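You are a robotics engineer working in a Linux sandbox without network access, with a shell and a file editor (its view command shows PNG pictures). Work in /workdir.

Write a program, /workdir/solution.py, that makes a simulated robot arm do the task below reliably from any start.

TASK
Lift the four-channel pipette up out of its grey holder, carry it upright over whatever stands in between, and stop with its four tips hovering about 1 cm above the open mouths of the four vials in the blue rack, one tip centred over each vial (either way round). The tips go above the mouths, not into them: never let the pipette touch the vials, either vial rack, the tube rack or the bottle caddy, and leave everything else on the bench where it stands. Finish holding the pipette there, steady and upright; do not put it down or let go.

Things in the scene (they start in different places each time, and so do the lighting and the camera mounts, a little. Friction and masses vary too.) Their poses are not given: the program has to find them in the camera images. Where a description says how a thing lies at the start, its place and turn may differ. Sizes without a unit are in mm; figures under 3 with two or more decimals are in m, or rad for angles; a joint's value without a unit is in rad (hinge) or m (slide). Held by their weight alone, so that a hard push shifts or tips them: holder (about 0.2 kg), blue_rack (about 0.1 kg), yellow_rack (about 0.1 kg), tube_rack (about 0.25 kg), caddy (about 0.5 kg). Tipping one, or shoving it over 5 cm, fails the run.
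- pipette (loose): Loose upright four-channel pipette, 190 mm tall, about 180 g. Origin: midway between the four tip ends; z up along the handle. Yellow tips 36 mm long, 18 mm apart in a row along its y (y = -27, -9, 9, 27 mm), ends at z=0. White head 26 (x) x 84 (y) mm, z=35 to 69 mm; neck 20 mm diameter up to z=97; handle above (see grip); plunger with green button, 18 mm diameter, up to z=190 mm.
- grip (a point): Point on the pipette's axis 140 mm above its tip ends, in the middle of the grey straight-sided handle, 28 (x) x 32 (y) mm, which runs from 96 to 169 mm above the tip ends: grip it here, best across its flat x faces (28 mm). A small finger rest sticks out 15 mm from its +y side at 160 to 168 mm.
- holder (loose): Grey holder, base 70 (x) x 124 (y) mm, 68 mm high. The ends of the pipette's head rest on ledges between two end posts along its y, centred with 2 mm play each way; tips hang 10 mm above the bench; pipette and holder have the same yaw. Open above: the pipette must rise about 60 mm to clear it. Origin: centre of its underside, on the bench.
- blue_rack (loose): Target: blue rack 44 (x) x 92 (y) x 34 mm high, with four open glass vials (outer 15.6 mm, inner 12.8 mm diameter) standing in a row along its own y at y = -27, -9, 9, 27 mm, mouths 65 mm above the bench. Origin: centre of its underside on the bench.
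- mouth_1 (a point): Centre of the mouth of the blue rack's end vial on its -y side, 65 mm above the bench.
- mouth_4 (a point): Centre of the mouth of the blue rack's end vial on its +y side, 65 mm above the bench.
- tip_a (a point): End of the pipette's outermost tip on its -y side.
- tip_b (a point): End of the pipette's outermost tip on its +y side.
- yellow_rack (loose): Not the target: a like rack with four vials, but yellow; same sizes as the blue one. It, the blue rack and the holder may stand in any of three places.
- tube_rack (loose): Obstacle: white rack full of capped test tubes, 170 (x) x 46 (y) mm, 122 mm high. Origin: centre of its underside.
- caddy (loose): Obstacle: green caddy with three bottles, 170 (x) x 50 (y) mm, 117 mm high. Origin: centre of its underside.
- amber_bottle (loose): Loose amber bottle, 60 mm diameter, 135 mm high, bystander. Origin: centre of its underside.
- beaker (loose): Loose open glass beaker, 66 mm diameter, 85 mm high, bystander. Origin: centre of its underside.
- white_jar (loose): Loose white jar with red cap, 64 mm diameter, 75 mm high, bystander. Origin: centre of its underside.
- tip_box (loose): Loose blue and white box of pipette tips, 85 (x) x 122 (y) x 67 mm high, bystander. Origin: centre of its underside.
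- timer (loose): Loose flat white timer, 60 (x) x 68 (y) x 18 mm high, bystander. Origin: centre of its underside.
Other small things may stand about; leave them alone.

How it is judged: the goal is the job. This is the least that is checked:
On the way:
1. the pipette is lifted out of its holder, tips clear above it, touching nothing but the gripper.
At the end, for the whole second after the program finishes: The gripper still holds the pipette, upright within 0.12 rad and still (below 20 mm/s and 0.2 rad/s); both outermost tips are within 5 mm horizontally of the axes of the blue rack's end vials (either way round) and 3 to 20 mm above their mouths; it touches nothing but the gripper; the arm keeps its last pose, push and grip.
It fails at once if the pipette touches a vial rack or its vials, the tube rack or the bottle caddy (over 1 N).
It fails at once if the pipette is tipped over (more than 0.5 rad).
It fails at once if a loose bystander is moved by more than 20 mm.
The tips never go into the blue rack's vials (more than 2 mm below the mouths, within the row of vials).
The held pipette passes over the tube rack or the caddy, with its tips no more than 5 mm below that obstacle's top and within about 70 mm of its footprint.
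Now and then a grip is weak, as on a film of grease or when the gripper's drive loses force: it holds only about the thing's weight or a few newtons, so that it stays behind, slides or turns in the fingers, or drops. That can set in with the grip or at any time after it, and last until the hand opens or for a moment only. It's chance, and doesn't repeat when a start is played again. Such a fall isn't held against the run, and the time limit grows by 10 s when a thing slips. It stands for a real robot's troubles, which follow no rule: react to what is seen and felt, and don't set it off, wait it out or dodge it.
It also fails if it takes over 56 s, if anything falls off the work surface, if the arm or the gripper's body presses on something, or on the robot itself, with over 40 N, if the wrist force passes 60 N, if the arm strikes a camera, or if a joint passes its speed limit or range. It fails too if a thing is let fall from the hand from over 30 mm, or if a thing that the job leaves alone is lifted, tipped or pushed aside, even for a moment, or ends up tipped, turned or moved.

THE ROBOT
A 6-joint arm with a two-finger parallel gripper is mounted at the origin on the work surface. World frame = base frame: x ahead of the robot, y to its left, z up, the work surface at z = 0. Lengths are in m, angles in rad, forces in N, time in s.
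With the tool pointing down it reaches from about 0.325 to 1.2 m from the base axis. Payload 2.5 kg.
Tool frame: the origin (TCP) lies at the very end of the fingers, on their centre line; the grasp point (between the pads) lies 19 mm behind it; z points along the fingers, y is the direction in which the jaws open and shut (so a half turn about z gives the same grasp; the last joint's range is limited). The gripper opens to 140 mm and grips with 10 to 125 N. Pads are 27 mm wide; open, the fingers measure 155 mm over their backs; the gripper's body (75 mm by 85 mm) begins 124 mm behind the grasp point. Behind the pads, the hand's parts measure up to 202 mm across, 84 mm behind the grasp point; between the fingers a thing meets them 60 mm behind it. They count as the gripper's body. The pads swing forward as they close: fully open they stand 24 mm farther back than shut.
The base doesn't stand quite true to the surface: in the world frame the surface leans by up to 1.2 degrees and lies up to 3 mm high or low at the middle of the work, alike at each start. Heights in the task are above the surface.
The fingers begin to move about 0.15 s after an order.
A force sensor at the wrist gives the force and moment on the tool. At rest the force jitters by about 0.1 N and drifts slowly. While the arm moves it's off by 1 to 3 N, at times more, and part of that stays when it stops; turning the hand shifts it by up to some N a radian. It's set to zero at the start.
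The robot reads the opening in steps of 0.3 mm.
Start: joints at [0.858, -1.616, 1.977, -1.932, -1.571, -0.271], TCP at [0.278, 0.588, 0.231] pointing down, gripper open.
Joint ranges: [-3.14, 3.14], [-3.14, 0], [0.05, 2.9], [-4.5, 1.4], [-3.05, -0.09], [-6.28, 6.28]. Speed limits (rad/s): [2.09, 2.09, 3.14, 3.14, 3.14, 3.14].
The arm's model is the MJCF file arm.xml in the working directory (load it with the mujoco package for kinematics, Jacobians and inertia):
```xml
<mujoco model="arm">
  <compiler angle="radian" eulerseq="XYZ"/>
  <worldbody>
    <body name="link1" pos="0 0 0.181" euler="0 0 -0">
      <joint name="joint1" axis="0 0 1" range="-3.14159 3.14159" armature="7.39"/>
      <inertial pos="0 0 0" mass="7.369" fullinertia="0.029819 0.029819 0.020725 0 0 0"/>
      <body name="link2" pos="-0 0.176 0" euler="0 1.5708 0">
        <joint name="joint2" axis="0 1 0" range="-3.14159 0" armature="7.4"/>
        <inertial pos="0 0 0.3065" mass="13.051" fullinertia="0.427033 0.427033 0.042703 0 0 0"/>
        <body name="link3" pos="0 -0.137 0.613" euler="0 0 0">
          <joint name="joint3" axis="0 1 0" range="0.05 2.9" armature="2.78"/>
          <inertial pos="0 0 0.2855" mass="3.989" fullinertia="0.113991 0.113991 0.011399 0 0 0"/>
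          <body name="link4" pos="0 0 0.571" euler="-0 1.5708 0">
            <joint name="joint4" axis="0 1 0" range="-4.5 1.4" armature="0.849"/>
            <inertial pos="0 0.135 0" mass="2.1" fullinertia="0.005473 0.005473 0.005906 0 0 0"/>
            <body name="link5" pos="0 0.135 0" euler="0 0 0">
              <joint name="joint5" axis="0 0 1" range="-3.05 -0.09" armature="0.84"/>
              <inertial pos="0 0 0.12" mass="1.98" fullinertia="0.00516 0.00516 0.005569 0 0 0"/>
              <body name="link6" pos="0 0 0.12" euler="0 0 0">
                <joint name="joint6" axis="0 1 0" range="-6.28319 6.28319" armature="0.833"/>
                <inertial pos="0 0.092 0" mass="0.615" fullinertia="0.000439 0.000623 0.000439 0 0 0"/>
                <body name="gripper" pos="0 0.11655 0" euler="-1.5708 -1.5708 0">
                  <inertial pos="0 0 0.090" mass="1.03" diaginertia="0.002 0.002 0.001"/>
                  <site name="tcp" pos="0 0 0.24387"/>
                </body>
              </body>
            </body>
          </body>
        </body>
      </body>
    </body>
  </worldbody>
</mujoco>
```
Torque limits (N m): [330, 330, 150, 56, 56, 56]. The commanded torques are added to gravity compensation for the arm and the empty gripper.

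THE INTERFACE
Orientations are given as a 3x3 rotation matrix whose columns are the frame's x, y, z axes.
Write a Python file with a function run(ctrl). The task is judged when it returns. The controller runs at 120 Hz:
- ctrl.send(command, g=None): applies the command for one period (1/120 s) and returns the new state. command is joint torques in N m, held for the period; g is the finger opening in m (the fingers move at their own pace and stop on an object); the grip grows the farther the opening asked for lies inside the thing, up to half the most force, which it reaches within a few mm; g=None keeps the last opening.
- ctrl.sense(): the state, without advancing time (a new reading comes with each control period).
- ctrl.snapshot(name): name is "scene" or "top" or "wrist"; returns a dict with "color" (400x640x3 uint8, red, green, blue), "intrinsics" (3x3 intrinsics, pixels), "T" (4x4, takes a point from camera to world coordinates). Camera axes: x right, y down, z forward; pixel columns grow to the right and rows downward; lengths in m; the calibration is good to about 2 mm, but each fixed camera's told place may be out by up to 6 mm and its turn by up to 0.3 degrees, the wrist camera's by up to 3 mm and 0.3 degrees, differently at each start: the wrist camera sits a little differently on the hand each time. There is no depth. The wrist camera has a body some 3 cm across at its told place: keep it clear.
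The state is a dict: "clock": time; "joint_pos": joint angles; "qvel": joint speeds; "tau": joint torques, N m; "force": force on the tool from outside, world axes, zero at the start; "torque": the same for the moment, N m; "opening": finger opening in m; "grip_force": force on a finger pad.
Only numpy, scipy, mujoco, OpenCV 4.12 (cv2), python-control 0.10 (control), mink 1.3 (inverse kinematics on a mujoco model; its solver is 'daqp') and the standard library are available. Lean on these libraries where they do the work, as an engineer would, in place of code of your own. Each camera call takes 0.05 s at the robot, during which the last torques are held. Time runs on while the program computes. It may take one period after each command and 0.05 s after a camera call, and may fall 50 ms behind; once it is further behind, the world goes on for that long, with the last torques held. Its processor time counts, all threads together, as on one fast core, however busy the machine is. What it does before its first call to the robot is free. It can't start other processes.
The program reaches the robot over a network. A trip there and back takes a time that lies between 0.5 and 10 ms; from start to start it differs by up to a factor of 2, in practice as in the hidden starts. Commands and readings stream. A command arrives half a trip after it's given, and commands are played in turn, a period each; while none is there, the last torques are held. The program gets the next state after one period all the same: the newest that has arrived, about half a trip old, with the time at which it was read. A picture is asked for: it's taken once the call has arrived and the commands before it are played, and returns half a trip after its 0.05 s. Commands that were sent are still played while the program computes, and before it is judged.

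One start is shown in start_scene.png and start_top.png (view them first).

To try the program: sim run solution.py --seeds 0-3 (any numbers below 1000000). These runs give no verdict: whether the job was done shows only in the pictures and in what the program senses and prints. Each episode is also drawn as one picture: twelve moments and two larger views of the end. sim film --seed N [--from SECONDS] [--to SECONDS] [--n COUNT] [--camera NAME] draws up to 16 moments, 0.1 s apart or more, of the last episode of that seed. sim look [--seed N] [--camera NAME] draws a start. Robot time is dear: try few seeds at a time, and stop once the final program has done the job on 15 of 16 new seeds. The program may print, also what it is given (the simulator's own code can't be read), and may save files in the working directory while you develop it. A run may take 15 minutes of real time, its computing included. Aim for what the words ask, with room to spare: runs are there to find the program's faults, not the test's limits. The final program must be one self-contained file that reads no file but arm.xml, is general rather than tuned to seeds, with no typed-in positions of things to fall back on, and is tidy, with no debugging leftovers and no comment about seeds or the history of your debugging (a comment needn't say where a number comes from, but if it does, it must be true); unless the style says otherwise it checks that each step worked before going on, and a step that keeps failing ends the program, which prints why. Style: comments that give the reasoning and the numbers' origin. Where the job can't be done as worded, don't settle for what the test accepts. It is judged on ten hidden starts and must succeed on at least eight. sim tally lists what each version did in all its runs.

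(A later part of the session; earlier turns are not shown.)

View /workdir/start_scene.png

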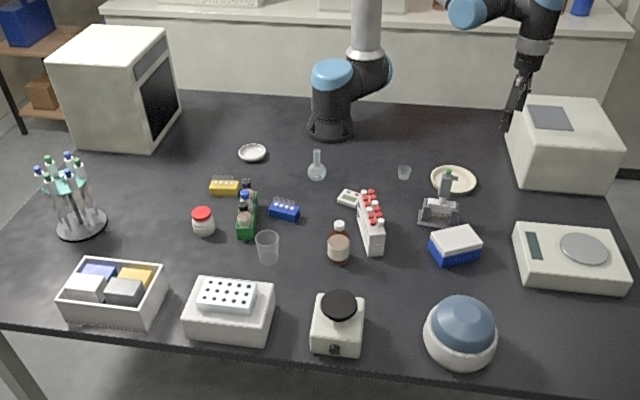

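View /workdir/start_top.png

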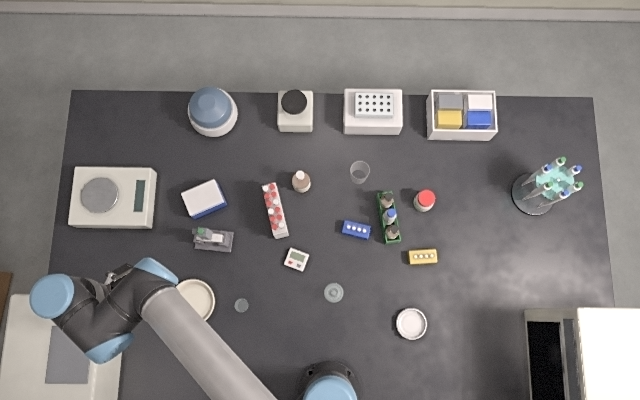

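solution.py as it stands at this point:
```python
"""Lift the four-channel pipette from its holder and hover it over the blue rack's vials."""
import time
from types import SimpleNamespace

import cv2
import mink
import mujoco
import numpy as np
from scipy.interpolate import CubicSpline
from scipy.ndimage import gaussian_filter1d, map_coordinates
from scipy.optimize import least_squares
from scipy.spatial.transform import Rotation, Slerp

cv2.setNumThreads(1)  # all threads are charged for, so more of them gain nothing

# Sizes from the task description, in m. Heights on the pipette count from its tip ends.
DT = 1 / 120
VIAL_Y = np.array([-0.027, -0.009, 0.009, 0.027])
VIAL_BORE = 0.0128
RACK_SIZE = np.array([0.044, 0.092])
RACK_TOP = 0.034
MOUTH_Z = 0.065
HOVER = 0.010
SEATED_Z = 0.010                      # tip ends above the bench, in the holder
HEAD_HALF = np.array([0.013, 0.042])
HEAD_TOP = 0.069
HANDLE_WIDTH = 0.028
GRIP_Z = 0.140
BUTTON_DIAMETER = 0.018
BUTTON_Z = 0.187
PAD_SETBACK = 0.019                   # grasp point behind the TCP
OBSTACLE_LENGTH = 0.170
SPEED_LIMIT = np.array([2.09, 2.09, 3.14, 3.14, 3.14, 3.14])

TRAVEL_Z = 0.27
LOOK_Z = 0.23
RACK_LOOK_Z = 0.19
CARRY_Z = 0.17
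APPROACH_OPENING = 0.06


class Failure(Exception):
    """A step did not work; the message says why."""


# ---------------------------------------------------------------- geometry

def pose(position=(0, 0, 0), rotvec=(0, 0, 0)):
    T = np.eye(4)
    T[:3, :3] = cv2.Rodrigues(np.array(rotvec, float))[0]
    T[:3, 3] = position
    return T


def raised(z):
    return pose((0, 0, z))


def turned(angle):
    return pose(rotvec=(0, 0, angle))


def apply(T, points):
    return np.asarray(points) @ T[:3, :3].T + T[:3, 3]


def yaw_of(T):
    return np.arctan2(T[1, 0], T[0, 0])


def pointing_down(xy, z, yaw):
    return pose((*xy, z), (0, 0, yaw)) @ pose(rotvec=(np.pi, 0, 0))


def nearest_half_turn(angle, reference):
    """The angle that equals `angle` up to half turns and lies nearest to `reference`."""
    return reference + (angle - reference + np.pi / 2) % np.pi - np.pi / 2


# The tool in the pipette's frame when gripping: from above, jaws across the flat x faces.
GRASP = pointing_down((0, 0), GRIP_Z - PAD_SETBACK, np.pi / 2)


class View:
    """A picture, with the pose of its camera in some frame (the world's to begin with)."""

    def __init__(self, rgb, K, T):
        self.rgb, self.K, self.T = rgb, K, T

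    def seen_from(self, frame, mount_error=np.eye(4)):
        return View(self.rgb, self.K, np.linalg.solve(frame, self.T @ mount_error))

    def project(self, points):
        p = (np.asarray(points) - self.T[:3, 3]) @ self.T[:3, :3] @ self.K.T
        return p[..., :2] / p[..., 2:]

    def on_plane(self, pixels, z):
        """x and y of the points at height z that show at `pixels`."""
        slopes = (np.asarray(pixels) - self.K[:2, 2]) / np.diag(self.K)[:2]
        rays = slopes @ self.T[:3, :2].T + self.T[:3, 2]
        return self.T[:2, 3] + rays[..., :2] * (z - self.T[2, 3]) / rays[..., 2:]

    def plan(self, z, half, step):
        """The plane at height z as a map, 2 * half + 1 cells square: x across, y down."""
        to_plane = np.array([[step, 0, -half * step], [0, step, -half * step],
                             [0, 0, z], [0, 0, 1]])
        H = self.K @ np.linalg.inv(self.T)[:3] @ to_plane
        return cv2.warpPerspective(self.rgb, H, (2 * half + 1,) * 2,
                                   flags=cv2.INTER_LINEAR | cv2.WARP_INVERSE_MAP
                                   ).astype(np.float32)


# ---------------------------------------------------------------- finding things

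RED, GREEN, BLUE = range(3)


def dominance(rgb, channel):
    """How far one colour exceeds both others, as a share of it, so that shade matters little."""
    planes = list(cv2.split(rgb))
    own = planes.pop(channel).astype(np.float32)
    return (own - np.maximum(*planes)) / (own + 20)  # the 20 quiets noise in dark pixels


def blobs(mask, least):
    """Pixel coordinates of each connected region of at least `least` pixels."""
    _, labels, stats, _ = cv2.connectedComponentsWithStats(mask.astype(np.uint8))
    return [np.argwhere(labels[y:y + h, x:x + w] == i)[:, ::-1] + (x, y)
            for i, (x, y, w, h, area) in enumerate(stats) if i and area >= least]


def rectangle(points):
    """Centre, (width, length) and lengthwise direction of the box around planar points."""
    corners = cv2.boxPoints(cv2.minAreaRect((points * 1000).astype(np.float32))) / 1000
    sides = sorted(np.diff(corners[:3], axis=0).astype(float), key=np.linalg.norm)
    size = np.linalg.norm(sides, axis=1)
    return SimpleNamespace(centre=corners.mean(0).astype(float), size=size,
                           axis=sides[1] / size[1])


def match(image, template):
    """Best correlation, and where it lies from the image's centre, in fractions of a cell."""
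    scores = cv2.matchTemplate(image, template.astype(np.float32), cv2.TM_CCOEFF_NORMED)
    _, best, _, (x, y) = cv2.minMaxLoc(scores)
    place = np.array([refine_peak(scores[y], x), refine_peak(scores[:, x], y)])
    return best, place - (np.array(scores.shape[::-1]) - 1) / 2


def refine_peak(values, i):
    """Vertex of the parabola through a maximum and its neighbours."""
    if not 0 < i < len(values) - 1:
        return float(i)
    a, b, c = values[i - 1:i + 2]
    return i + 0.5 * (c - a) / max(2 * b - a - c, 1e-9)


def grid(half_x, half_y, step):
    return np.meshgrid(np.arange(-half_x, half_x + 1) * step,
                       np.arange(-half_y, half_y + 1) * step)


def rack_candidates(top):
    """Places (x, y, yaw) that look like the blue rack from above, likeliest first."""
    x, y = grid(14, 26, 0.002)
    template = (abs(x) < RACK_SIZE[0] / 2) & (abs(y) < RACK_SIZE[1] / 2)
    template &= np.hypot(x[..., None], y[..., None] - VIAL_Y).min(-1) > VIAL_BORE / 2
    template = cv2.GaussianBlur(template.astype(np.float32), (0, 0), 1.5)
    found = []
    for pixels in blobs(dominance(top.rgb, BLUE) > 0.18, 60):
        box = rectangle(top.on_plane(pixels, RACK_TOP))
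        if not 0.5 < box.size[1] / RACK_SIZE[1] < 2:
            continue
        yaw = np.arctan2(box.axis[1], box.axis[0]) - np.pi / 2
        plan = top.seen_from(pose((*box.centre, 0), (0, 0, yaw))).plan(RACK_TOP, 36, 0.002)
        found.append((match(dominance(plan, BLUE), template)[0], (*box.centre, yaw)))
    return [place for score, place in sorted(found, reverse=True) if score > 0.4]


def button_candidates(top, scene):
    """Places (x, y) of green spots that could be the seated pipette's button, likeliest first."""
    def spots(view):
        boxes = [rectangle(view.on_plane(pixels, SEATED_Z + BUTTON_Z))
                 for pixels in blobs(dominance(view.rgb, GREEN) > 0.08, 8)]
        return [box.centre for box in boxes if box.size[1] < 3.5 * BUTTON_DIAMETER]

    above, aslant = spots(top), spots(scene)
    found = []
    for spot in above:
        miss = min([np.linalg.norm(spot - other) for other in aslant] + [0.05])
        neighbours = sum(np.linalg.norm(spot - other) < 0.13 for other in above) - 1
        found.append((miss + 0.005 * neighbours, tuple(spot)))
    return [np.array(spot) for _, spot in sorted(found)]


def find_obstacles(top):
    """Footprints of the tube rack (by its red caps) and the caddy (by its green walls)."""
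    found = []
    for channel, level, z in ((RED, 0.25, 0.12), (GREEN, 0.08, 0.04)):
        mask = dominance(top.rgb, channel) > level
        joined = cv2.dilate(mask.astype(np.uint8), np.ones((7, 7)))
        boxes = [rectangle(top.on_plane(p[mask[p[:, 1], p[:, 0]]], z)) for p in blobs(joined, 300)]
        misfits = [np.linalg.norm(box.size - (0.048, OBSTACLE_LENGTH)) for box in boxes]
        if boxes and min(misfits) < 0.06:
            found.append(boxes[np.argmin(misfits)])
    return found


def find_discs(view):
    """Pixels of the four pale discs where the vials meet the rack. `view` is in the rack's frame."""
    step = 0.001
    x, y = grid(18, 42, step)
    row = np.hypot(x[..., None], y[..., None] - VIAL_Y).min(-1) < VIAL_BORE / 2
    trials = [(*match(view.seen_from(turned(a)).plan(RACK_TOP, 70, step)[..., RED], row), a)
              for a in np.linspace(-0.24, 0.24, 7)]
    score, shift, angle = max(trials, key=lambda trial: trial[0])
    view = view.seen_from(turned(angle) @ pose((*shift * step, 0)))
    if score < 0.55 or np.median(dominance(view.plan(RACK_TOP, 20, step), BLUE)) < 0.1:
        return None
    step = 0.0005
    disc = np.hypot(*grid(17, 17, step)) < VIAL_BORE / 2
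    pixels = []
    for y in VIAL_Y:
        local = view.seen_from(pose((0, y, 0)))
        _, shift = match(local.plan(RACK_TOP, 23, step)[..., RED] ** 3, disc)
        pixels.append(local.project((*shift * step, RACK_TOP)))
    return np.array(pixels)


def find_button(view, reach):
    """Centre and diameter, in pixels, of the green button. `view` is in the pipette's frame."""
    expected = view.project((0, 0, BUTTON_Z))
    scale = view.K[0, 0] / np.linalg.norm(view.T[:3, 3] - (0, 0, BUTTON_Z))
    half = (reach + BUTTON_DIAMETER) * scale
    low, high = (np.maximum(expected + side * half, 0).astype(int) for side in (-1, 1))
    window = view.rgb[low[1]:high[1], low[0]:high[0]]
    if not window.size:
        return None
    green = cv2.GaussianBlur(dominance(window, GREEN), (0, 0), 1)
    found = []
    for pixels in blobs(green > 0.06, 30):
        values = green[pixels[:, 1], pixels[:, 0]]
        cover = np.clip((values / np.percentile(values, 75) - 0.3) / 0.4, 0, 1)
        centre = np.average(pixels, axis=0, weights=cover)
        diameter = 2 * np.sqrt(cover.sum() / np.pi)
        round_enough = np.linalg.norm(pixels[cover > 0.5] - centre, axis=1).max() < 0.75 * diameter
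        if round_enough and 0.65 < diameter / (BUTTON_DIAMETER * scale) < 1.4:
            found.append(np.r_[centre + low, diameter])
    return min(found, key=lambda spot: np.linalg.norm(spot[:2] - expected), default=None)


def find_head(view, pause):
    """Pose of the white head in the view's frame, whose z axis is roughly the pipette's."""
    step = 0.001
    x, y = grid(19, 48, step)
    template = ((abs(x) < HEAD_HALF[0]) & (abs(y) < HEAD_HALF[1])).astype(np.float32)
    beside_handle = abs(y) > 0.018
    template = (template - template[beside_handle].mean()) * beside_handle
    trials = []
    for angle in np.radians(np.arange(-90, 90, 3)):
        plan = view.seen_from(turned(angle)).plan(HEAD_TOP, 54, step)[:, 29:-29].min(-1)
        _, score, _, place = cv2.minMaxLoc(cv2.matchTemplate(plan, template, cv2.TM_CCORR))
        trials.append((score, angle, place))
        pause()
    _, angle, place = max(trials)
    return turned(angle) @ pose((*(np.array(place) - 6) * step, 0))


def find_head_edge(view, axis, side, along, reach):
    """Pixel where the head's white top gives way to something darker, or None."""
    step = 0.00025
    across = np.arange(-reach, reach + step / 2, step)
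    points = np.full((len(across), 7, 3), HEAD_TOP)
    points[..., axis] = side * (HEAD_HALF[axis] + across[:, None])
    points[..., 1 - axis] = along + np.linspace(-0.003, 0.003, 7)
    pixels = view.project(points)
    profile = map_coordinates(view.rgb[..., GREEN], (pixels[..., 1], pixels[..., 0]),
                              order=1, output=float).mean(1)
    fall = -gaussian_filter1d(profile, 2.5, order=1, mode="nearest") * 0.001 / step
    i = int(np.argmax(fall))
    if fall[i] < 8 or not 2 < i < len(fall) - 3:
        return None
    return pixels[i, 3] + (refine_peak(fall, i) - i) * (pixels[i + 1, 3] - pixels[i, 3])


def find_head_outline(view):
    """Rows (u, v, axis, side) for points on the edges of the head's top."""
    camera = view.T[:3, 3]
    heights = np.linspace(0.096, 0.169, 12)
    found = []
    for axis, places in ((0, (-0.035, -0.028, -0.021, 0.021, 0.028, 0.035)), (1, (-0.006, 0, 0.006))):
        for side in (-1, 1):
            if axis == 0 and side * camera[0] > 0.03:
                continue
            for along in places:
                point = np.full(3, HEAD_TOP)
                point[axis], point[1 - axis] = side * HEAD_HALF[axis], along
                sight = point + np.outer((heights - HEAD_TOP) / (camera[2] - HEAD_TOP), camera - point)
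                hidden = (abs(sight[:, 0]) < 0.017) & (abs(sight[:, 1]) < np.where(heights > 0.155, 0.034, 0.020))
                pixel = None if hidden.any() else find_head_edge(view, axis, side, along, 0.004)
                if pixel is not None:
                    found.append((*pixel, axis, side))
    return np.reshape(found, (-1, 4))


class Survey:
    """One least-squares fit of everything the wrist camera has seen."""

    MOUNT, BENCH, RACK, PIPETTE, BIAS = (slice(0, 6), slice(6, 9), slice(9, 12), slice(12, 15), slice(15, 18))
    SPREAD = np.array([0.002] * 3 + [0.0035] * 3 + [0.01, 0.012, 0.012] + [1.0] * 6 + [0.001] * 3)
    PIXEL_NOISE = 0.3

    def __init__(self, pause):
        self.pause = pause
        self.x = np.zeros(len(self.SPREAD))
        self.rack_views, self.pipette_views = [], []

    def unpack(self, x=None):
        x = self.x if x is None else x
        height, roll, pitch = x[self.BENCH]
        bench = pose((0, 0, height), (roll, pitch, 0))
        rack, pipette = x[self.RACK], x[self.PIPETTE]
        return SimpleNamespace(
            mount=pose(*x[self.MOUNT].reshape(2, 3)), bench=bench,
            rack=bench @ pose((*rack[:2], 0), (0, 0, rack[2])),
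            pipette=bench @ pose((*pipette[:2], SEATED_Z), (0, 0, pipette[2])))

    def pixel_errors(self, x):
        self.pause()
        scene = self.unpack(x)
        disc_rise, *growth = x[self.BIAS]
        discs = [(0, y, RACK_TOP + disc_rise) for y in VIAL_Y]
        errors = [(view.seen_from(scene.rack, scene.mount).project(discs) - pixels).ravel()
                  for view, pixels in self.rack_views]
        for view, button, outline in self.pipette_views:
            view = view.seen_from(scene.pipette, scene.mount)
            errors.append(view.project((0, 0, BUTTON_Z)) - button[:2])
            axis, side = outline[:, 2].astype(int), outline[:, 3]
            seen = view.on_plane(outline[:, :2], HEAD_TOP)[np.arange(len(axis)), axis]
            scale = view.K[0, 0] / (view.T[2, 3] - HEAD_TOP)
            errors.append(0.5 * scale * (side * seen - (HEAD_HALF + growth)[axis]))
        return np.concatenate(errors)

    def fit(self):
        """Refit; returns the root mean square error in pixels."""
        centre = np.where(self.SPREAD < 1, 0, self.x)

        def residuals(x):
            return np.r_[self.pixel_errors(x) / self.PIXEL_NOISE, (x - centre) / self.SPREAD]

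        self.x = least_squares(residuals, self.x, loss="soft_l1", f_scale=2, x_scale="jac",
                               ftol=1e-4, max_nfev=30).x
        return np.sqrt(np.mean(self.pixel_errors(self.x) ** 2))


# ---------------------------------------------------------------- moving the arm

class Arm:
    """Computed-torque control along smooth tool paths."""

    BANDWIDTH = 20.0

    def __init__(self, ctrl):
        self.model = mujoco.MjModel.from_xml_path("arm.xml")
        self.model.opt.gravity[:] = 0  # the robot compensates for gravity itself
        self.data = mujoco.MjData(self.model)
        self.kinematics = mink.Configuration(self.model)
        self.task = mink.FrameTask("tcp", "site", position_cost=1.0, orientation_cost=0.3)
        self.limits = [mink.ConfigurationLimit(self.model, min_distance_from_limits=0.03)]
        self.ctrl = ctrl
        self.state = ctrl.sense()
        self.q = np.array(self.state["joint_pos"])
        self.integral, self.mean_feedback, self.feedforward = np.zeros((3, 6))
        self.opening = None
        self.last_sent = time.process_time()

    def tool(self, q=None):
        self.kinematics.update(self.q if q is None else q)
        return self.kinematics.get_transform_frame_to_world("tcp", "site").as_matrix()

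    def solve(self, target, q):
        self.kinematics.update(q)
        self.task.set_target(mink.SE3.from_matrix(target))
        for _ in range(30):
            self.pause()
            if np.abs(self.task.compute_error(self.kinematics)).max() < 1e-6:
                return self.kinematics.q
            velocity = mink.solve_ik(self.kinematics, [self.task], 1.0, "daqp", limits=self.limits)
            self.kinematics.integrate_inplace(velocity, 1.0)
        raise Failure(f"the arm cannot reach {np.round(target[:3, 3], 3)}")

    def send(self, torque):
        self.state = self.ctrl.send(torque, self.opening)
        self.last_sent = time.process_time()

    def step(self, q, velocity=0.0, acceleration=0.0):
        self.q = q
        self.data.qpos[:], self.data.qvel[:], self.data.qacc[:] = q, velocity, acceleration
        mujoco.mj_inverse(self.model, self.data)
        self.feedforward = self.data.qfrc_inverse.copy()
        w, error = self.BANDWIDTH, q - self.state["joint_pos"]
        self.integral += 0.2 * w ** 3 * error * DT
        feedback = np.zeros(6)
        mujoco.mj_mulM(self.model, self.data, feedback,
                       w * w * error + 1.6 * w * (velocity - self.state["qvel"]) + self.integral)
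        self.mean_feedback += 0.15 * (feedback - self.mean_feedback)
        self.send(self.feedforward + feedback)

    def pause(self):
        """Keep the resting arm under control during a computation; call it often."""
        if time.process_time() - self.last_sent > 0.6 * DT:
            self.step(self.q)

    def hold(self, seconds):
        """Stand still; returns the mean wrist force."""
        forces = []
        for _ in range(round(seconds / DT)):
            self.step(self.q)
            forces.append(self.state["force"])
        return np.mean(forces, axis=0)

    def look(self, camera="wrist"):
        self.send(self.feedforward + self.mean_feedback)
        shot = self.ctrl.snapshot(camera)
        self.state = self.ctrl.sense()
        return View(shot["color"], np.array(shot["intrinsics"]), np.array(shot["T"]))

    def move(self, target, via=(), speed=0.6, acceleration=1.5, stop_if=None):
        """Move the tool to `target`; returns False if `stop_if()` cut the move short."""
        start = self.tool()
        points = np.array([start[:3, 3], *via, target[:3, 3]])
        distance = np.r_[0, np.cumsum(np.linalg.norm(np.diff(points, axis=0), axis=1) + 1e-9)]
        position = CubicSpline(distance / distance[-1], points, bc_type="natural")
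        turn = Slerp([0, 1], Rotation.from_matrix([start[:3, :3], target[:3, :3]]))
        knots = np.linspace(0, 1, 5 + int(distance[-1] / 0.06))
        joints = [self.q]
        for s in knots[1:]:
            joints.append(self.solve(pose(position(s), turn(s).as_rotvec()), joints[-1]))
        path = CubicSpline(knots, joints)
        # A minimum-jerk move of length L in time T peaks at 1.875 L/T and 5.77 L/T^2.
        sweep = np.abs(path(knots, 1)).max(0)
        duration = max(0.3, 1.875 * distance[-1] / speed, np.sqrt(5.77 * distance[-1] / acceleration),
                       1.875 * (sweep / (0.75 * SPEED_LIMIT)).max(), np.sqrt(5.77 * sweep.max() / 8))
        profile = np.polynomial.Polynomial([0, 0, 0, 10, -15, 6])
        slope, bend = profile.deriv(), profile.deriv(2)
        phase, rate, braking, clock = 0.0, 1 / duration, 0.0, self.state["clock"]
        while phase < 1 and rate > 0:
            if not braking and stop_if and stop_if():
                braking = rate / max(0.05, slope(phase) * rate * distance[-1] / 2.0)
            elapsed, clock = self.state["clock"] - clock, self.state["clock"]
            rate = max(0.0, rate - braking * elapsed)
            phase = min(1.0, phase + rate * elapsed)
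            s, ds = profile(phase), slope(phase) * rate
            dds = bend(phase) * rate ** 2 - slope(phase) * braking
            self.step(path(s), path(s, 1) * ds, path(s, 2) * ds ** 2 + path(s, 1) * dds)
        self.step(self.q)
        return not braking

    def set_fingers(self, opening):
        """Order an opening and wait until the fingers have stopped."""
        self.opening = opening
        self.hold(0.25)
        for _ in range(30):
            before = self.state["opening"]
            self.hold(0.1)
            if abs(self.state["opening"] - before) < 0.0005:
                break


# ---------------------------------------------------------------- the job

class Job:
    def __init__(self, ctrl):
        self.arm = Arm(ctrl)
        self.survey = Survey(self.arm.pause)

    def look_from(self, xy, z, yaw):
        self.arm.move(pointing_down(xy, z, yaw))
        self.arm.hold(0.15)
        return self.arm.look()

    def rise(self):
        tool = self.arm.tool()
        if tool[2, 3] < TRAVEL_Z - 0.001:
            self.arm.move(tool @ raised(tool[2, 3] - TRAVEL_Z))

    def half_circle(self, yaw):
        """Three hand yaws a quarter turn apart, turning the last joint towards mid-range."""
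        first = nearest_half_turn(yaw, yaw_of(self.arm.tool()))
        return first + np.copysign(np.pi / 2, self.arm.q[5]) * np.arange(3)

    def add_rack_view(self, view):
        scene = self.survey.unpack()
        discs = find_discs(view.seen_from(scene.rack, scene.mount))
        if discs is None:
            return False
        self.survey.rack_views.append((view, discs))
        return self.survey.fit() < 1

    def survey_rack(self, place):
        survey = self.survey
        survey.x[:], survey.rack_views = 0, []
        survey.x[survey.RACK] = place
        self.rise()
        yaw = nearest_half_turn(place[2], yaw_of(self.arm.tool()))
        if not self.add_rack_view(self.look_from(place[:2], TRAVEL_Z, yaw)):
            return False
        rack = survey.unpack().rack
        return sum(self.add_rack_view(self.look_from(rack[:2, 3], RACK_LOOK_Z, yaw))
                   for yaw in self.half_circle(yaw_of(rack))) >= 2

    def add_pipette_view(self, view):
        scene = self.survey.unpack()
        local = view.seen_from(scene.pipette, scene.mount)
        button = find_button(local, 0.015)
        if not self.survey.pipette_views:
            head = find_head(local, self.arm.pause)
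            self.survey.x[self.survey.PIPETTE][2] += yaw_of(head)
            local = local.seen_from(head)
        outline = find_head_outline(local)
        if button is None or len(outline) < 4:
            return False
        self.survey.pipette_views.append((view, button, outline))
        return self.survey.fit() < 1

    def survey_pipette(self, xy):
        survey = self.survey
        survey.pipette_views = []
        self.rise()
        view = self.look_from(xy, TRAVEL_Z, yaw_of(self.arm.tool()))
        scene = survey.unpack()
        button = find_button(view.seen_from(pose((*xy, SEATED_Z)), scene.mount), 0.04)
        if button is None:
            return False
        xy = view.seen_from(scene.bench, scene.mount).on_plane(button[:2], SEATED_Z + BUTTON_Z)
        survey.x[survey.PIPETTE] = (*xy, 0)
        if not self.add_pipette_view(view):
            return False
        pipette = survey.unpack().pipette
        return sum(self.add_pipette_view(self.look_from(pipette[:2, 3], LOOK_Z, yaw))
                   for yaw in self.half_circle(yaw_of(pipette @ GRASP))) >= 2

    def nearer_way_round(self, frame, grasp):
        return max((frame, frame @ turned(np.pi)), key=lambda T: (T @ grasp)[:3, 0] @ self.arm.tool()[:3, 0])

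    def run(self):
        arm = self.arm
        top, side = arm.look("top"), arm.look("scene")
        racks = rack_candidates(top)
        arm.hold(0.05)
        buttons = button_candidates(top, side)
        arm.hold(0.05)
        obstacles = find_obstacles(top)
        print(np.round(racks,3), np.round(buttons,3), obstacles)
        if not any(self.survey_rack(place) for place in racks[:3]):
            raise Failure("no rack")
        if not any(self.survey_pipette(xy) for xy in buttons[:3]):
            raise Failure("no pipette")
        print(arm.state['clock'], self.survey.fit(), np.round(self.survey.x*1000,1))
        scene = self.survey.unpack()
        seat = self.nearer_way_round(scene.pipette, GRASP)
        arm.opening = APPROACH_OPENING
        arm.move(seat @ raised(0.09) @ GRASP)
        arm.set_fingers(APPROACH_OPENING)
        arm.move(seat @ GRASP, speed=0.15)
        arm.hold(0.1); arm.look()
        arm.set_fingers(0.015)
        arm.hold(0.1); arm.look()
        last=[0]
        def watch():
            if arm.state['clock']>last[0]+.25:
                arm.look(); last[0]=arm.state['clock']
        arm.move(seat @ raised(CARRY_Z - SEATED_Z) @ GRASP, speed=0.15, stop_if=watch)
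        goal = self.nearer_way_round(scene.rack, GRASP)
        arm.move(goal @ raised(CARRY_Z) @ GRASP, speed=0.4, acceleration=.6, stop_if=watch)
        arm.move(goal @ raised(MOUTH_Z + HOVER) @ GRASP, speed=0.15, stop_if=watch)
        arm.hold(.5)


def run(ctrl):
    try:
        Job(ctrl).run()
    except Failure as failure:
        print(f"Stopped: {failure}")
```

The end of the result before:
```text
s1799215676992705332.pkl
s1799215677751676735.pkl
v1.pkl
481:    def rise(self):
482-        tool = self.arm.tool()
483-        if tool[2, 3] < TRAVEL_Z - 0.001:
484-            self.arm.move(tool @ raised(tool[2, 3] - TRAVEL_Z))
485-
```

```bash
cd /workdir; cat > sp.py <<'E'
import pickle,numpy as np,mujoco
from scipy.signal import welch,csd
np.set_printoptions(precision=2,suppress=True,linewidth=170)
V,L=pickle.load(open('d/v1.pkl','rb'))
print(np.unique(np.diff(L[:,0]).round(3),return_counts=True))
dv=L[:,-6:]-L[:,7:13]
f,P=welch(dv,120,nperseg=64,axis=0);_,F=welch(L[:,25:28],120,nperseg=64,axis=0);_,E=welch(L[:,13:19],120,nperseg=64,axis=0)
for i in range(len(f)):print(round(f[i],1),np.sqrt(P[i]*60)*1e3,np.sqrt(F[i]*60),np.sqrt(E[i]*60)*1e3)
m=mujoco.MjModel.from_xml_path('arm.xml');d=mujoco.MjData(m);M=np.zeros((6,6))
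for q in([0,-1.6,1.98,-1.9,-1.57,0],[0,-.9,1.1,-1.8,-1.57,0]):
    d.qpos[:]=q;mujoco.mj_forward(m,d);mujoco.mj_fullM(m,d,M);print(d.site_xpos,M,np.linalg.eigvals(M/m.dof_armature[:,None]))
E
python sp.py
```

```text
(array([0.01, 0.07, 0.07]), array([2260,    5,    4]))
0.0 [ 2.42  3.66  8.02 10.12  0.56 14.12] [0.69 0.68 1.35] [0.05 0.13 0.3  0.25 0.03 0.27]
1.9 [ 5.92  7.74 17.92 22.29  1.18 36.87] [1.71 1.87 2.55] [0.14 0.28 0.54 0.44 0.11 0.72]
3.8 [ 2.39  4.46  9.79 12.21  1.15 15.16] [1.57 1.46 1.81] [0.09 0.19 0.33 0.3  0.1  0.39]
5.6 [1.21 1.74 2.81 3.69 1.15 4.9 ] [1.15 1.2  1.38] [0.06 0.08 0.13 0.13 0.07 0.17]
7.5 [1.2  1.45 1.7  2.18 1.26 2.6 ] [0.87 0.91 1.15] [0.05 0.06 0.07 0.07 0.05 0.08]
9.4 [1.36 1.39 1.26 1.57 1.24 1.8 ] [0.8  0.72 0.88] [0.04 0.04 0.05 0.05 0.04 0.05]
11.2 [1.29 1.3  1.22 1.54 1.31 1.55] [0.7  0.6  0.61] [0.04 0.04 0.04 0.04 0.03 0.04]
13.1 [1.26 1.22 1.25 1.27 1.3  1.44] [0.65 0.52 0.57] [0.03 0.03 0.03 0.04 0.03 0.03]
15.0 [1.35 1.19 1.24 1.3  1.15 1.37] [0.53 0.47 0.55] [0.03 0.03 0.03 0.03 0.03 0.04]
16.9 [1.16 1.16 1.08 1.21 1.16 1.31] [0.46 0.48 0.53] [0.03 0.03 0.03 0.03 0.03 0.03]
18.8 [1.21 1.09 0.98 1.24 1.28 1.19] [0.39 0.41 0.4 ] [0.03 0.03 0.03 0.03 0.03 0.03]
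20.6 [1.21 1.03 0.96 1.16 1.23 1.09] [0.34 0.35 0.39] [0.03 0.03 0.03 0.03 0.03 0.03]
22.5 [1.19 1.03 0.94 1.06 1.24 1.21] [0.36 0.33 0.41] [0.03 0.03 0.03 0.03 0.03 0.03]
24.4 [1.04 0.92 0.96 1.09 1.22 1.12] [0.32 0.32 0.44] [0.03 0.03 0.03 0.03 0.03 0.03]
26.2 [0.98 1.37 1.83 1.17 1.01 0.97] [0.33 0.3  0.46] [0.03 0.03 0.03 0.03 0.03 0.03]
28.1 [1.32 3.58 5.52 2.43 1.02 0.98] [0.4  0.36 0.92] [0.03 0.03 0.03 0.03 0.03 0.03]
30.0 [1.27 3.63 6.11 2.64 1.02 1.05] [0.41 0.4  1.  ] [0.03 0.03 0.03 0.03 0.03 0.03]
31.9 [0.98 1.66 3.03 1.46 1.   1.04] [0.31 0.33 0.47] [0.03 0.03 0.03 0.03 0.03 0.03]
33.8 [0.93 1.17 1.76 1.08 1.01 0.93] [0.28 0.3  0.34] [0.03 0.03 0.03 0.03 0.03 0.03]
35.6 [0.9  1.01 1.25 1.02 1.01 0.92] [0.29 0.29 0.29] [0.03 0.03 0.03 0.03 0.03 0.03]
37.5 [0.87 0.93 0.94 0.86 0.92 0.92] [0.28 0.26 0.25] [0.03 0.03 0.03 0.03 0.03 0.03]
39.4 [0.83 0.95 0.98 0.79 0.88 0.86] [0.26 0.22 0.22] [0.03 0.03 0.03 0.03 0.03 0.03]
41.2 [0.84 0.78 0.87 0.81 0.76 0.83] [0.27 0.22 0.19] [0.03 0.03 0.03 0.03 0.02 0.03]
43.1 [0.85 0.77 0.73 0.85 0.74 0.82] [0.25 0.27 0.23] [0.03 0.03 0.03 0.03 0.03 0.03]
45.0 [0.81 0.68 0.69 0.77 0.75 0.77] [0.23 0.25 0.23] [0.03 0.03 0.03 0.03 0.03 0.03]
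46.9 [0.72 0.63 0.67 0.74 0.76 0.75] [0.21 0.21 0.23] [0.03 0.03 0.03 0.03 0.03 0.03]
48.8 [0.71 0.68 0.71 0.71 0.77 0.86] [0.2  0.19 0.25] [0.03 0.03 0.03 0.03 0.02 0.03]
50.6 [0.73 0.63 0.7  0.7  0.77 0.81] [0.21 0.22 0.24] [0.03 0.03 0.03 0.03 0.03 0.03]
52.5 [0.68 0.64 0.62 0.71 0.81 0.81] [0.21 0.22 0.21] [0.03 0.03 0.03 0.03 0.03 0.03]
54.4 [0.65 0.73 0.65 0.77 0.8  0.84] [0.21 0.22 0.18] [0.03 0.03 0.03 0.03 0.03 0.03]
56.2 [0.7  0.73 0.6  0.74 0.79 0.78] [0.24 0.27 0.18] [0.03 0.03 0.03 0.03 0.03 0.03]
58.1 [0.74 0.69 0.59 0.67 0.72 0.76] [0.23 0.3  0.23] [0.02 0.03 0.03 0.03 0.03 0.03]
60.0 [0.52 0.53 0.4  0.46 0.51 0.57] [0.15 0.2  0.18] [0.02 0.02 0.02 0.02 0.02 0.02]
[[0.61 0.17 0.22]] [[10.38 -1.13  0.28  0.05  0.17 -0.  ]
 [-1.13 13.17  1.73  0.21 -0.    0.  ]
 [ 0.28  1.73  5.77  0.4  -0.    0.  ]
 [ 0.05  0.21  0.4   0.96 -0.    0.  ]
 [ 0.17 -0.   -0.   -0.    0.9  -0.  ]
 [-0.    0.    0.    0.   -0.    0.83]] [2.39 1.65 1.3  1.   1.05 1.07]
[[1.07 0.17 0.19]] [[16.48 -0.94  0.17  0.04  0.29 -0.  ]
 [-0.94 18.22  4.24  0.44 -0.    0.  ]
 [ 0.17  4.24  5.75  0.39 -0.    0.  ]
 [ 0.04  0.44  0.39  0.96 -0.    0.  ]
 [ 0.29 -0.   -0.   -0.    0.9  -0.  ]
 [-0.    0.    0.    0.   -0.    0.83]] [3.27 2.25 1.33 1.   1.06 1.06]
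```

```bash
cd /workdir; cat > mg.py <<'E'
import numpy as np, control as ct
dt=1/120;z=ct.tf('z');z.dt=dt;s=ct.tf('s')
def obs(w,wo):
    kp,kd,l1,l2=w*w,1.8*w,2*wo,wo*wo
    # states v,d,u_prev ; inputs e,de
    def f(x,e,de):
        v,d,u=x; v+=(d-u)*dt; r=de-v; v+=l1*dt*r; d+=l2*dt*r; u=kp*e+kd*v+d; return np.array([v,d,u])
    A=np.array([f(x,0,0) for x in np.eye(3)]).T;B=np.array([f(np.zeros(3),1,0),f(np.zeros(3),0,1)]).T
    return ct.ss(A,B,A[2:],B[2:],dt)
old=ct.ss([[1]],[[1600*dt,0]],[[1]],[[400,32]],dt)
P=ct.c2d(ct.ss([[0,1],[0,0]],[[0],[1]],np.eye(2),0),dt)
for n,C in(('old',old),('14/15',obs(14,15)),('16/16',obs(16,16)),('18/12',obs(18,12)),('12/12',obs(12,12))):
    g=[abs(C(np.exp(2j*np.pi*f*dt))@[1/(2j*np.pi*f),1])[0].round(1) for f in(15,20,29)]
    print(n,g,[np.round(ct.margin(ct.tf(C*P)*z**-k)[:2],1) for k in(1,2,3)])
E
python mg.py 2>/dev/null
python - <<'E'
import re
s=open('solution.py').read()
def rep(a,b,c):
    global s
    i=s.index(a);j=s.index(b,i);s=s[:i]+c+s[j:]
rep('def rack_candidates','def find_obstacles','''def disc_row(step):
    """Map of the rack's top, less a 4 mm border: 1 on the four discs, 0 around them."""
    x, y = grid(*np.round((RACK_SIZE / 2 - 0.004) / step), step)
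    return (np.hypot(x[..., None], y[..., None] - VIAL_Y).min(-1) < VIAL_BORE / 2).astype(np.float32)


def match_rack(view):
    """How much the view's origin looks like the blue rack (0 to 1), and the best-fitting frame.

    Pale discs stand out from blue best in the red channel. Other blue things have no such row
    of discs, and the yellow rack has no blue around them.
    """
    step = 0.001
    row = disc_row(step)
    trials = [(*match(view.seen_from(turned(angle)).plan(RACK_TOP, 70, step)[..., RED], row), angle)
              for angle in np.linspace(-0.24, 0.24, 7)]
    score, shift, angle = max(trials, key=lambda trial: trial[0])
    frame = turned(angle) @ pose((*shift * step, 0))
    flanks = view.seen_from(frame).plan(RACK_TOP, 2, 0.016)[:, (1, 3)]
    return score * np.mean(dominance(flanks, BLUE) > 0.12), frame


def rack_candidates(top, pause):
    """Places (x, y, yaw) that look like the blue rack from above, likeliest first."""
    found = []
    for pixels in blobs(dominance(top.rgb, BLUE) > 0.15, 100):
        box = rectangle(top.on_plane(pixels, RACK_TOP))
        if 0.5 < box.size[1] / RACK_SIZE[1] < 2:
            guess = pose((*box.centre, 0), (0, 0, np.arctan2(-box.axis[0], box.axis[1])))
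            score, correction = match_rack(top.seen_from(guess))
            frame = guess @ correction
            found.append((score, (*frame[:2, 3], yaw_of(frame))))
            pause()
    print(np.round([f[0] for f in found],2))
    return [place for score, place in sorted(found, reverse=True) if score > 0.3]


def button_candidates(top, scene, obstacles):
    """Places (x, y) of green spots that could be the seated pipette's button, likeliest first."""
    def spots(view):
        boxes = [rectangle(view.on_plane(pixels, SEATED_Z + BUTTON_Z))
                 for pixels in blobs(dominance(view.rgb, GREEN) > 0.08, 8)]
        return [box.centre for box in boxes if box.size[1] < 3.5 * BUTTON_DIAMETER]

    aslant, found = spots(scene), []
    for spot in spots(top):
        miss = min([np.linalg.norm(spot - other) for other in aslant] + [0.03])
        below = top.on_plane(top.project((*spot, SEATED_Z + BUTTON_Z)), 0.04)
        gap = min(np.linalg.norm(below - nearest_on(box, below)) for box in obstacles)
        if gap > 0.04:
            found.append((miss + 0.15 * max(gap, 0.25), tuple(spot)))
    return [np.array(spot) for _, spot in sorted(found)]


def nearest_on(box, point, share=1.0):
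    """The point of the box's centre line (of its middle `share`) that is nearest to `point`."""
    half = share * box.size[1] / 2
    return box.centre + box.axis * np.clip((point - box.centre) @ box.axis, -half, half)


''')
rep('''    step = 0.001
    x, y = grid(18, 42''','    step = 0.0005','''    score, frame = match_rack(view)
    if score < 0.5:
        return None
    view = view.seen_from(frame)
''')
rep('        w, error = self.BANDWIDTH','        self.mean_feedback +=','''        self.speed_error += (self.disturbance - self.correction) * DT
        surprise = velocity - self.state["qvel"] - self.speed_error
        self.speed_error += 2 * self.OBSERVER * surprise * DT
        self.disturbance += self.OBSERVER ** 2 * surprise * DT
        self.correction = (self.BANDWIDTH ** 2 * (q - self.state["joint_pos"])
                           + 1.8 * self.BANDWIDTH * self.speed_error + self.disturbance)
        feedback = np.zeros(6)
        mujoco.mj_mulM(self.model, self.data, feedback, self.correction)
''')
s=s.replace("    BANDWIDTH = 20.0\n","    BANDWIDTH = 14.0\n    OBSERVER = 14.0\n")
s=s.replace("self.integral, self.mean_feedback, self.feedforward = np.zeros((3, 6))","self.speed_error, self.disturbance, self.correction = np.zeros((3, 6))\n        self.mean_feedback, self.feedforward = np.zeros((2, 6))")
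s=s.replace("        self.data = mujoco.MjData","        self.model.dof_damping[:] = 0.65 * self.model.dof_armature\n        self.data = mujoco.MjData")
s=s.replace("0.15 * (feedback","0.4 * (feedback")
rep("        racks = rack_candidates","        print(np.round(racks","""        racks = rack_candidates(top, arm.pause)
        obstacles = find_obstacles(top)
        arm.hold(0.05)
        buttons = button_candidates(top, side, obstacles)
""")
s=s.replace("""        self.arm.move(pointing_down(xy, z, yaw))
""","""        here, target = self.arm.tool()[:3, 3], pointing_down(xy, z, yaw)
        via = []
        if np.linalg.norm(here[:2] - xy) > 0.3:  # swing round the base; a chord may pass too near it
            middle = (here + target[:3, 3]) / 2
            middle[:2] *= (np.hypot(*here[:2]) + np.hypot(*xy)) / 2 / np.hypot(*middle[:2])
            via = [middle]
        self.arm.move(target, via, speed=0.8)
""")
open('solution.py','w').write(s)
E
cat > t1.py <<'E'
from solution import *
import pickle,glob
np.set_printoptions(precision=3,suppress=True,linewidth=170)
W=lambda v:View(v['color'],v['intrinsics'],v['T'])
for f in sorted(glob.glob('d/s*')):
    o=pickle.load(open(f,'rb'));t=time.time();top=W(o['top'])
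    print(np.array(rack_candidates(top,lambda:0)),button_candidates(top,W(o['scene']),find_obstacles(top)),time.time()-t)
V,L=pickle.load(open('d/v1.pkl','rb'))
j=Job.__new__(Job);j.arm=SimpleNamespace(pause=lambda:0);s=j.survey=Survey(lambda:0)
s.x[s.RACK]=.411,-.342,-.03
for v in V[:4]:
    t=time.time();print(j.add_rack_view(W(v)),round(time.time()-t,3),s.fit(),(s.x*1e3).round(1))
sc=s.unpack();view=W(V[4]);b=find_button(view.seen_from(pose((.517,.08,.01))),.04);print(b)
s.x[s.PIPETTE]=*view.seen_from(sc.bench,sc.mount).on_plane(b[:2],.197),0
for v in V[4:]:
    t=time.time();print(j.add_pipette_view(W(v)),round(time.time()-t,3),s.fit(),(s.x*1e3).round(1))
print(s.pixel_errors(s.x).round(2),[(b,len(o)) for _,b,o in s.pipette_views]);print(s.unpack())
E
python t1.py
```

```text
old [np.float64(32.1), np.float64(32.1), np.float64(32.0)] [array([ 3.5, 45.2]), array([ 2. , 29.5]), array([ 1.4, 13.8])]
14/15 [np.float64(12.8), np.float64(10.4), np.float64(7.8)] [array([ 0.4, 29.2]), array([ 0.8, 12. ]), array([ 0.7, -5.1])]
16/16 [np.float64(15.3), np.float64(12.6), np.float64(9.6)] [array([ 0.4, 19.5]), array([0.8, 7.6]), array([ 1.2, -4.4])]
18/12 [np.float64(13.4), np.float64(10.9), np.float64(8.1)] [array([ 0.9, 31.5]), array([ 0.9, 20.6]), array([0.7, 9.7])]
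12/12 [np.float64(8.9), np.float64(7.1), np.float64(5.2)] [array([ 0.6, 33.8]), array([ 0.6, 25.2]), array([ 0.8, 16.5])]
[0.12 0.07 0.85]
[[ 0.41  -0.346 -0.088]] [array([0.517, 0.08 ]), array([ 0.639, -0.655]), array([ 0.718, -0.702]), array([ 0.64 , -0.748])] 0.04105091094970703
[0.13 0.86 0.17]
[[ 0.703  0.025 -2.853]] [array([ 0.47 , -0.357]), array([ 0.646, -0.669]), array([ 0.727, -0.715]), array([ 0.649, -0.763])] 0.02213573455810547
True 0.024 0.07210694878819719 [   0.    -0.     0.1    0.1    0.     0.     3.1   -2.3   -1.8  412.9 -361.  -109.3   -0.     0.     0.     0.     0.     0. ]
True 0.014 0.059677982278242496 [   0.    -0.     0.1    1.2    0.9    0.2    3.2   -3.    -1.7  413.4 -360.3 -108.    -0.     0.     0.     0.     0.     0. ]
True 0.019 0.04798893545034682 [   1.4   -1.8   -0.3    2.1    1.4   -0.     3.6   -2.5   -2.1  414.9 -357.9 -108.4   -0.     0.     0.     0.     0.     0. ]
True 0.014 0.0504929492981096 [   1.4   -1.9   -0.3    2.     1.4   -0.     3.6   -2.6   -2.1  415.  -358.  -108.3   -0.     0.     0.     0.     0.     0. ]
[323.248 189.255  15.221]
True 0.086 0.0869816863349252 [   1.5   -1.9   -0.2    2.1    1.3   -0.1    6.9   -3.7    8.2  414.6 -358.  -108.2  521.4   67.   441.9    0.2   -0.    -0.6]
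True 0.019 0.09492960253311966 [   1.4   -2.    -0.2    2.2    1.4   -0.     6.2   -4.     8.   414.6 -358.  -108.3  521.5   66.9  439.5    0.3   -0.1   -1.2]
True 0.033 0.1243103314150765 [   1.4   -2.    -0.1    2.1    1.5   -0.1    9.9   -7.1   21.8  414.2 -358.1 -108.1  518.2   67.3  493.     1.1    0.1   -0.2]
True 0.036 0.13472756706483976 [   1.2   -1.6   -0.2    2.9    2.     0.1    5.    -2.9   11.9  414.5 -358.  -108.3  520.2   68.3  444.6    3.7    0.    -0.1]
True 0.018 0.1261017840735034 [   1.3   -1.6   -0.2    2.8    1.7   -0.     5.    -1.7   12.2  414.4 -357.9 -108.3  520.1   68.5  445.     4.3    0.    -0.2]
[-0.03 -0.08  0.04  0.09 -0.09  0.12 -0.02 -0.05  0.01 -0.09 -0.06 -0.09 -0.03 -0.06  0.05 -0.04 -0.02 -0.14  0.02 -0.05 -0.01 -0.07 -0.03 -0.08  0.03  0.02  0.09 -0.17
  0.05 -0.03  0.05 -0.09 -0.    0.23  0.01 -0.02  0.02  0.06  0.4   0.36 -0.16 -0.06  0.29  0.01 -0.05 -0.14 -0.03  0.17  0.02 -0.15 -0.05  0.04 -0.02 -0.23 -0.31 -0.23
  0.    0.05  0.08 -0.07  0.06 -0.24  0.16  0.06 -0.02  0.11  0.2   0.06  0.08  0.08 -0.18 -0.25  0.05  0.06] [(array([323.248, 189.255,  15.221]), 7), (array([325.968, 206.677,  19.014]), 9), (array([327.416, 220.87 ,  19.27 ]), 5), (array([313.13 , 222.162,  19.792]), 7), (array([311.299, 208.446,  19.509]), 4)]
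namespace(mount=array([[ 1.   ,  0.   ,  0.002,  0.001],
       [-0.   ,  1.   , -0.003, -0.002],
       [-0.002,  0.003,  1.   , -0.   ],
       [ 0.   ,  0.   ,  0.   ,  1.   ]]), bench=array([[ 1.   , -0.   ,  0.012,  0.   ],
       [-0.   ,  1.   ,  0.002,  0.   ],
       [-0.012, -0.002,  1.   ,  0.005],
       [ 0.   ,  0.   ,  0.   ,  1.   ]]), rack=array([[ 0.994,  0.108,  0.012,  0.414],
       [-0.108,  0.994,  0.002, -0.358],
       [-0.012, -0.003,  1.   ,  0.   ],
       [ 0.   ,  0.   ,  0.   ,  1.   ]]), pipette=array([[ 0.903, -0.43 ,  0.012,  0.52 ],
       [ 0.43 ,  0.903,  0.002,  0.069],
       [-0.012,  0.004,  1.   ,  0.008],
       [ 0.   ,  0.   ,  0.   ,  1.   ]]))
```

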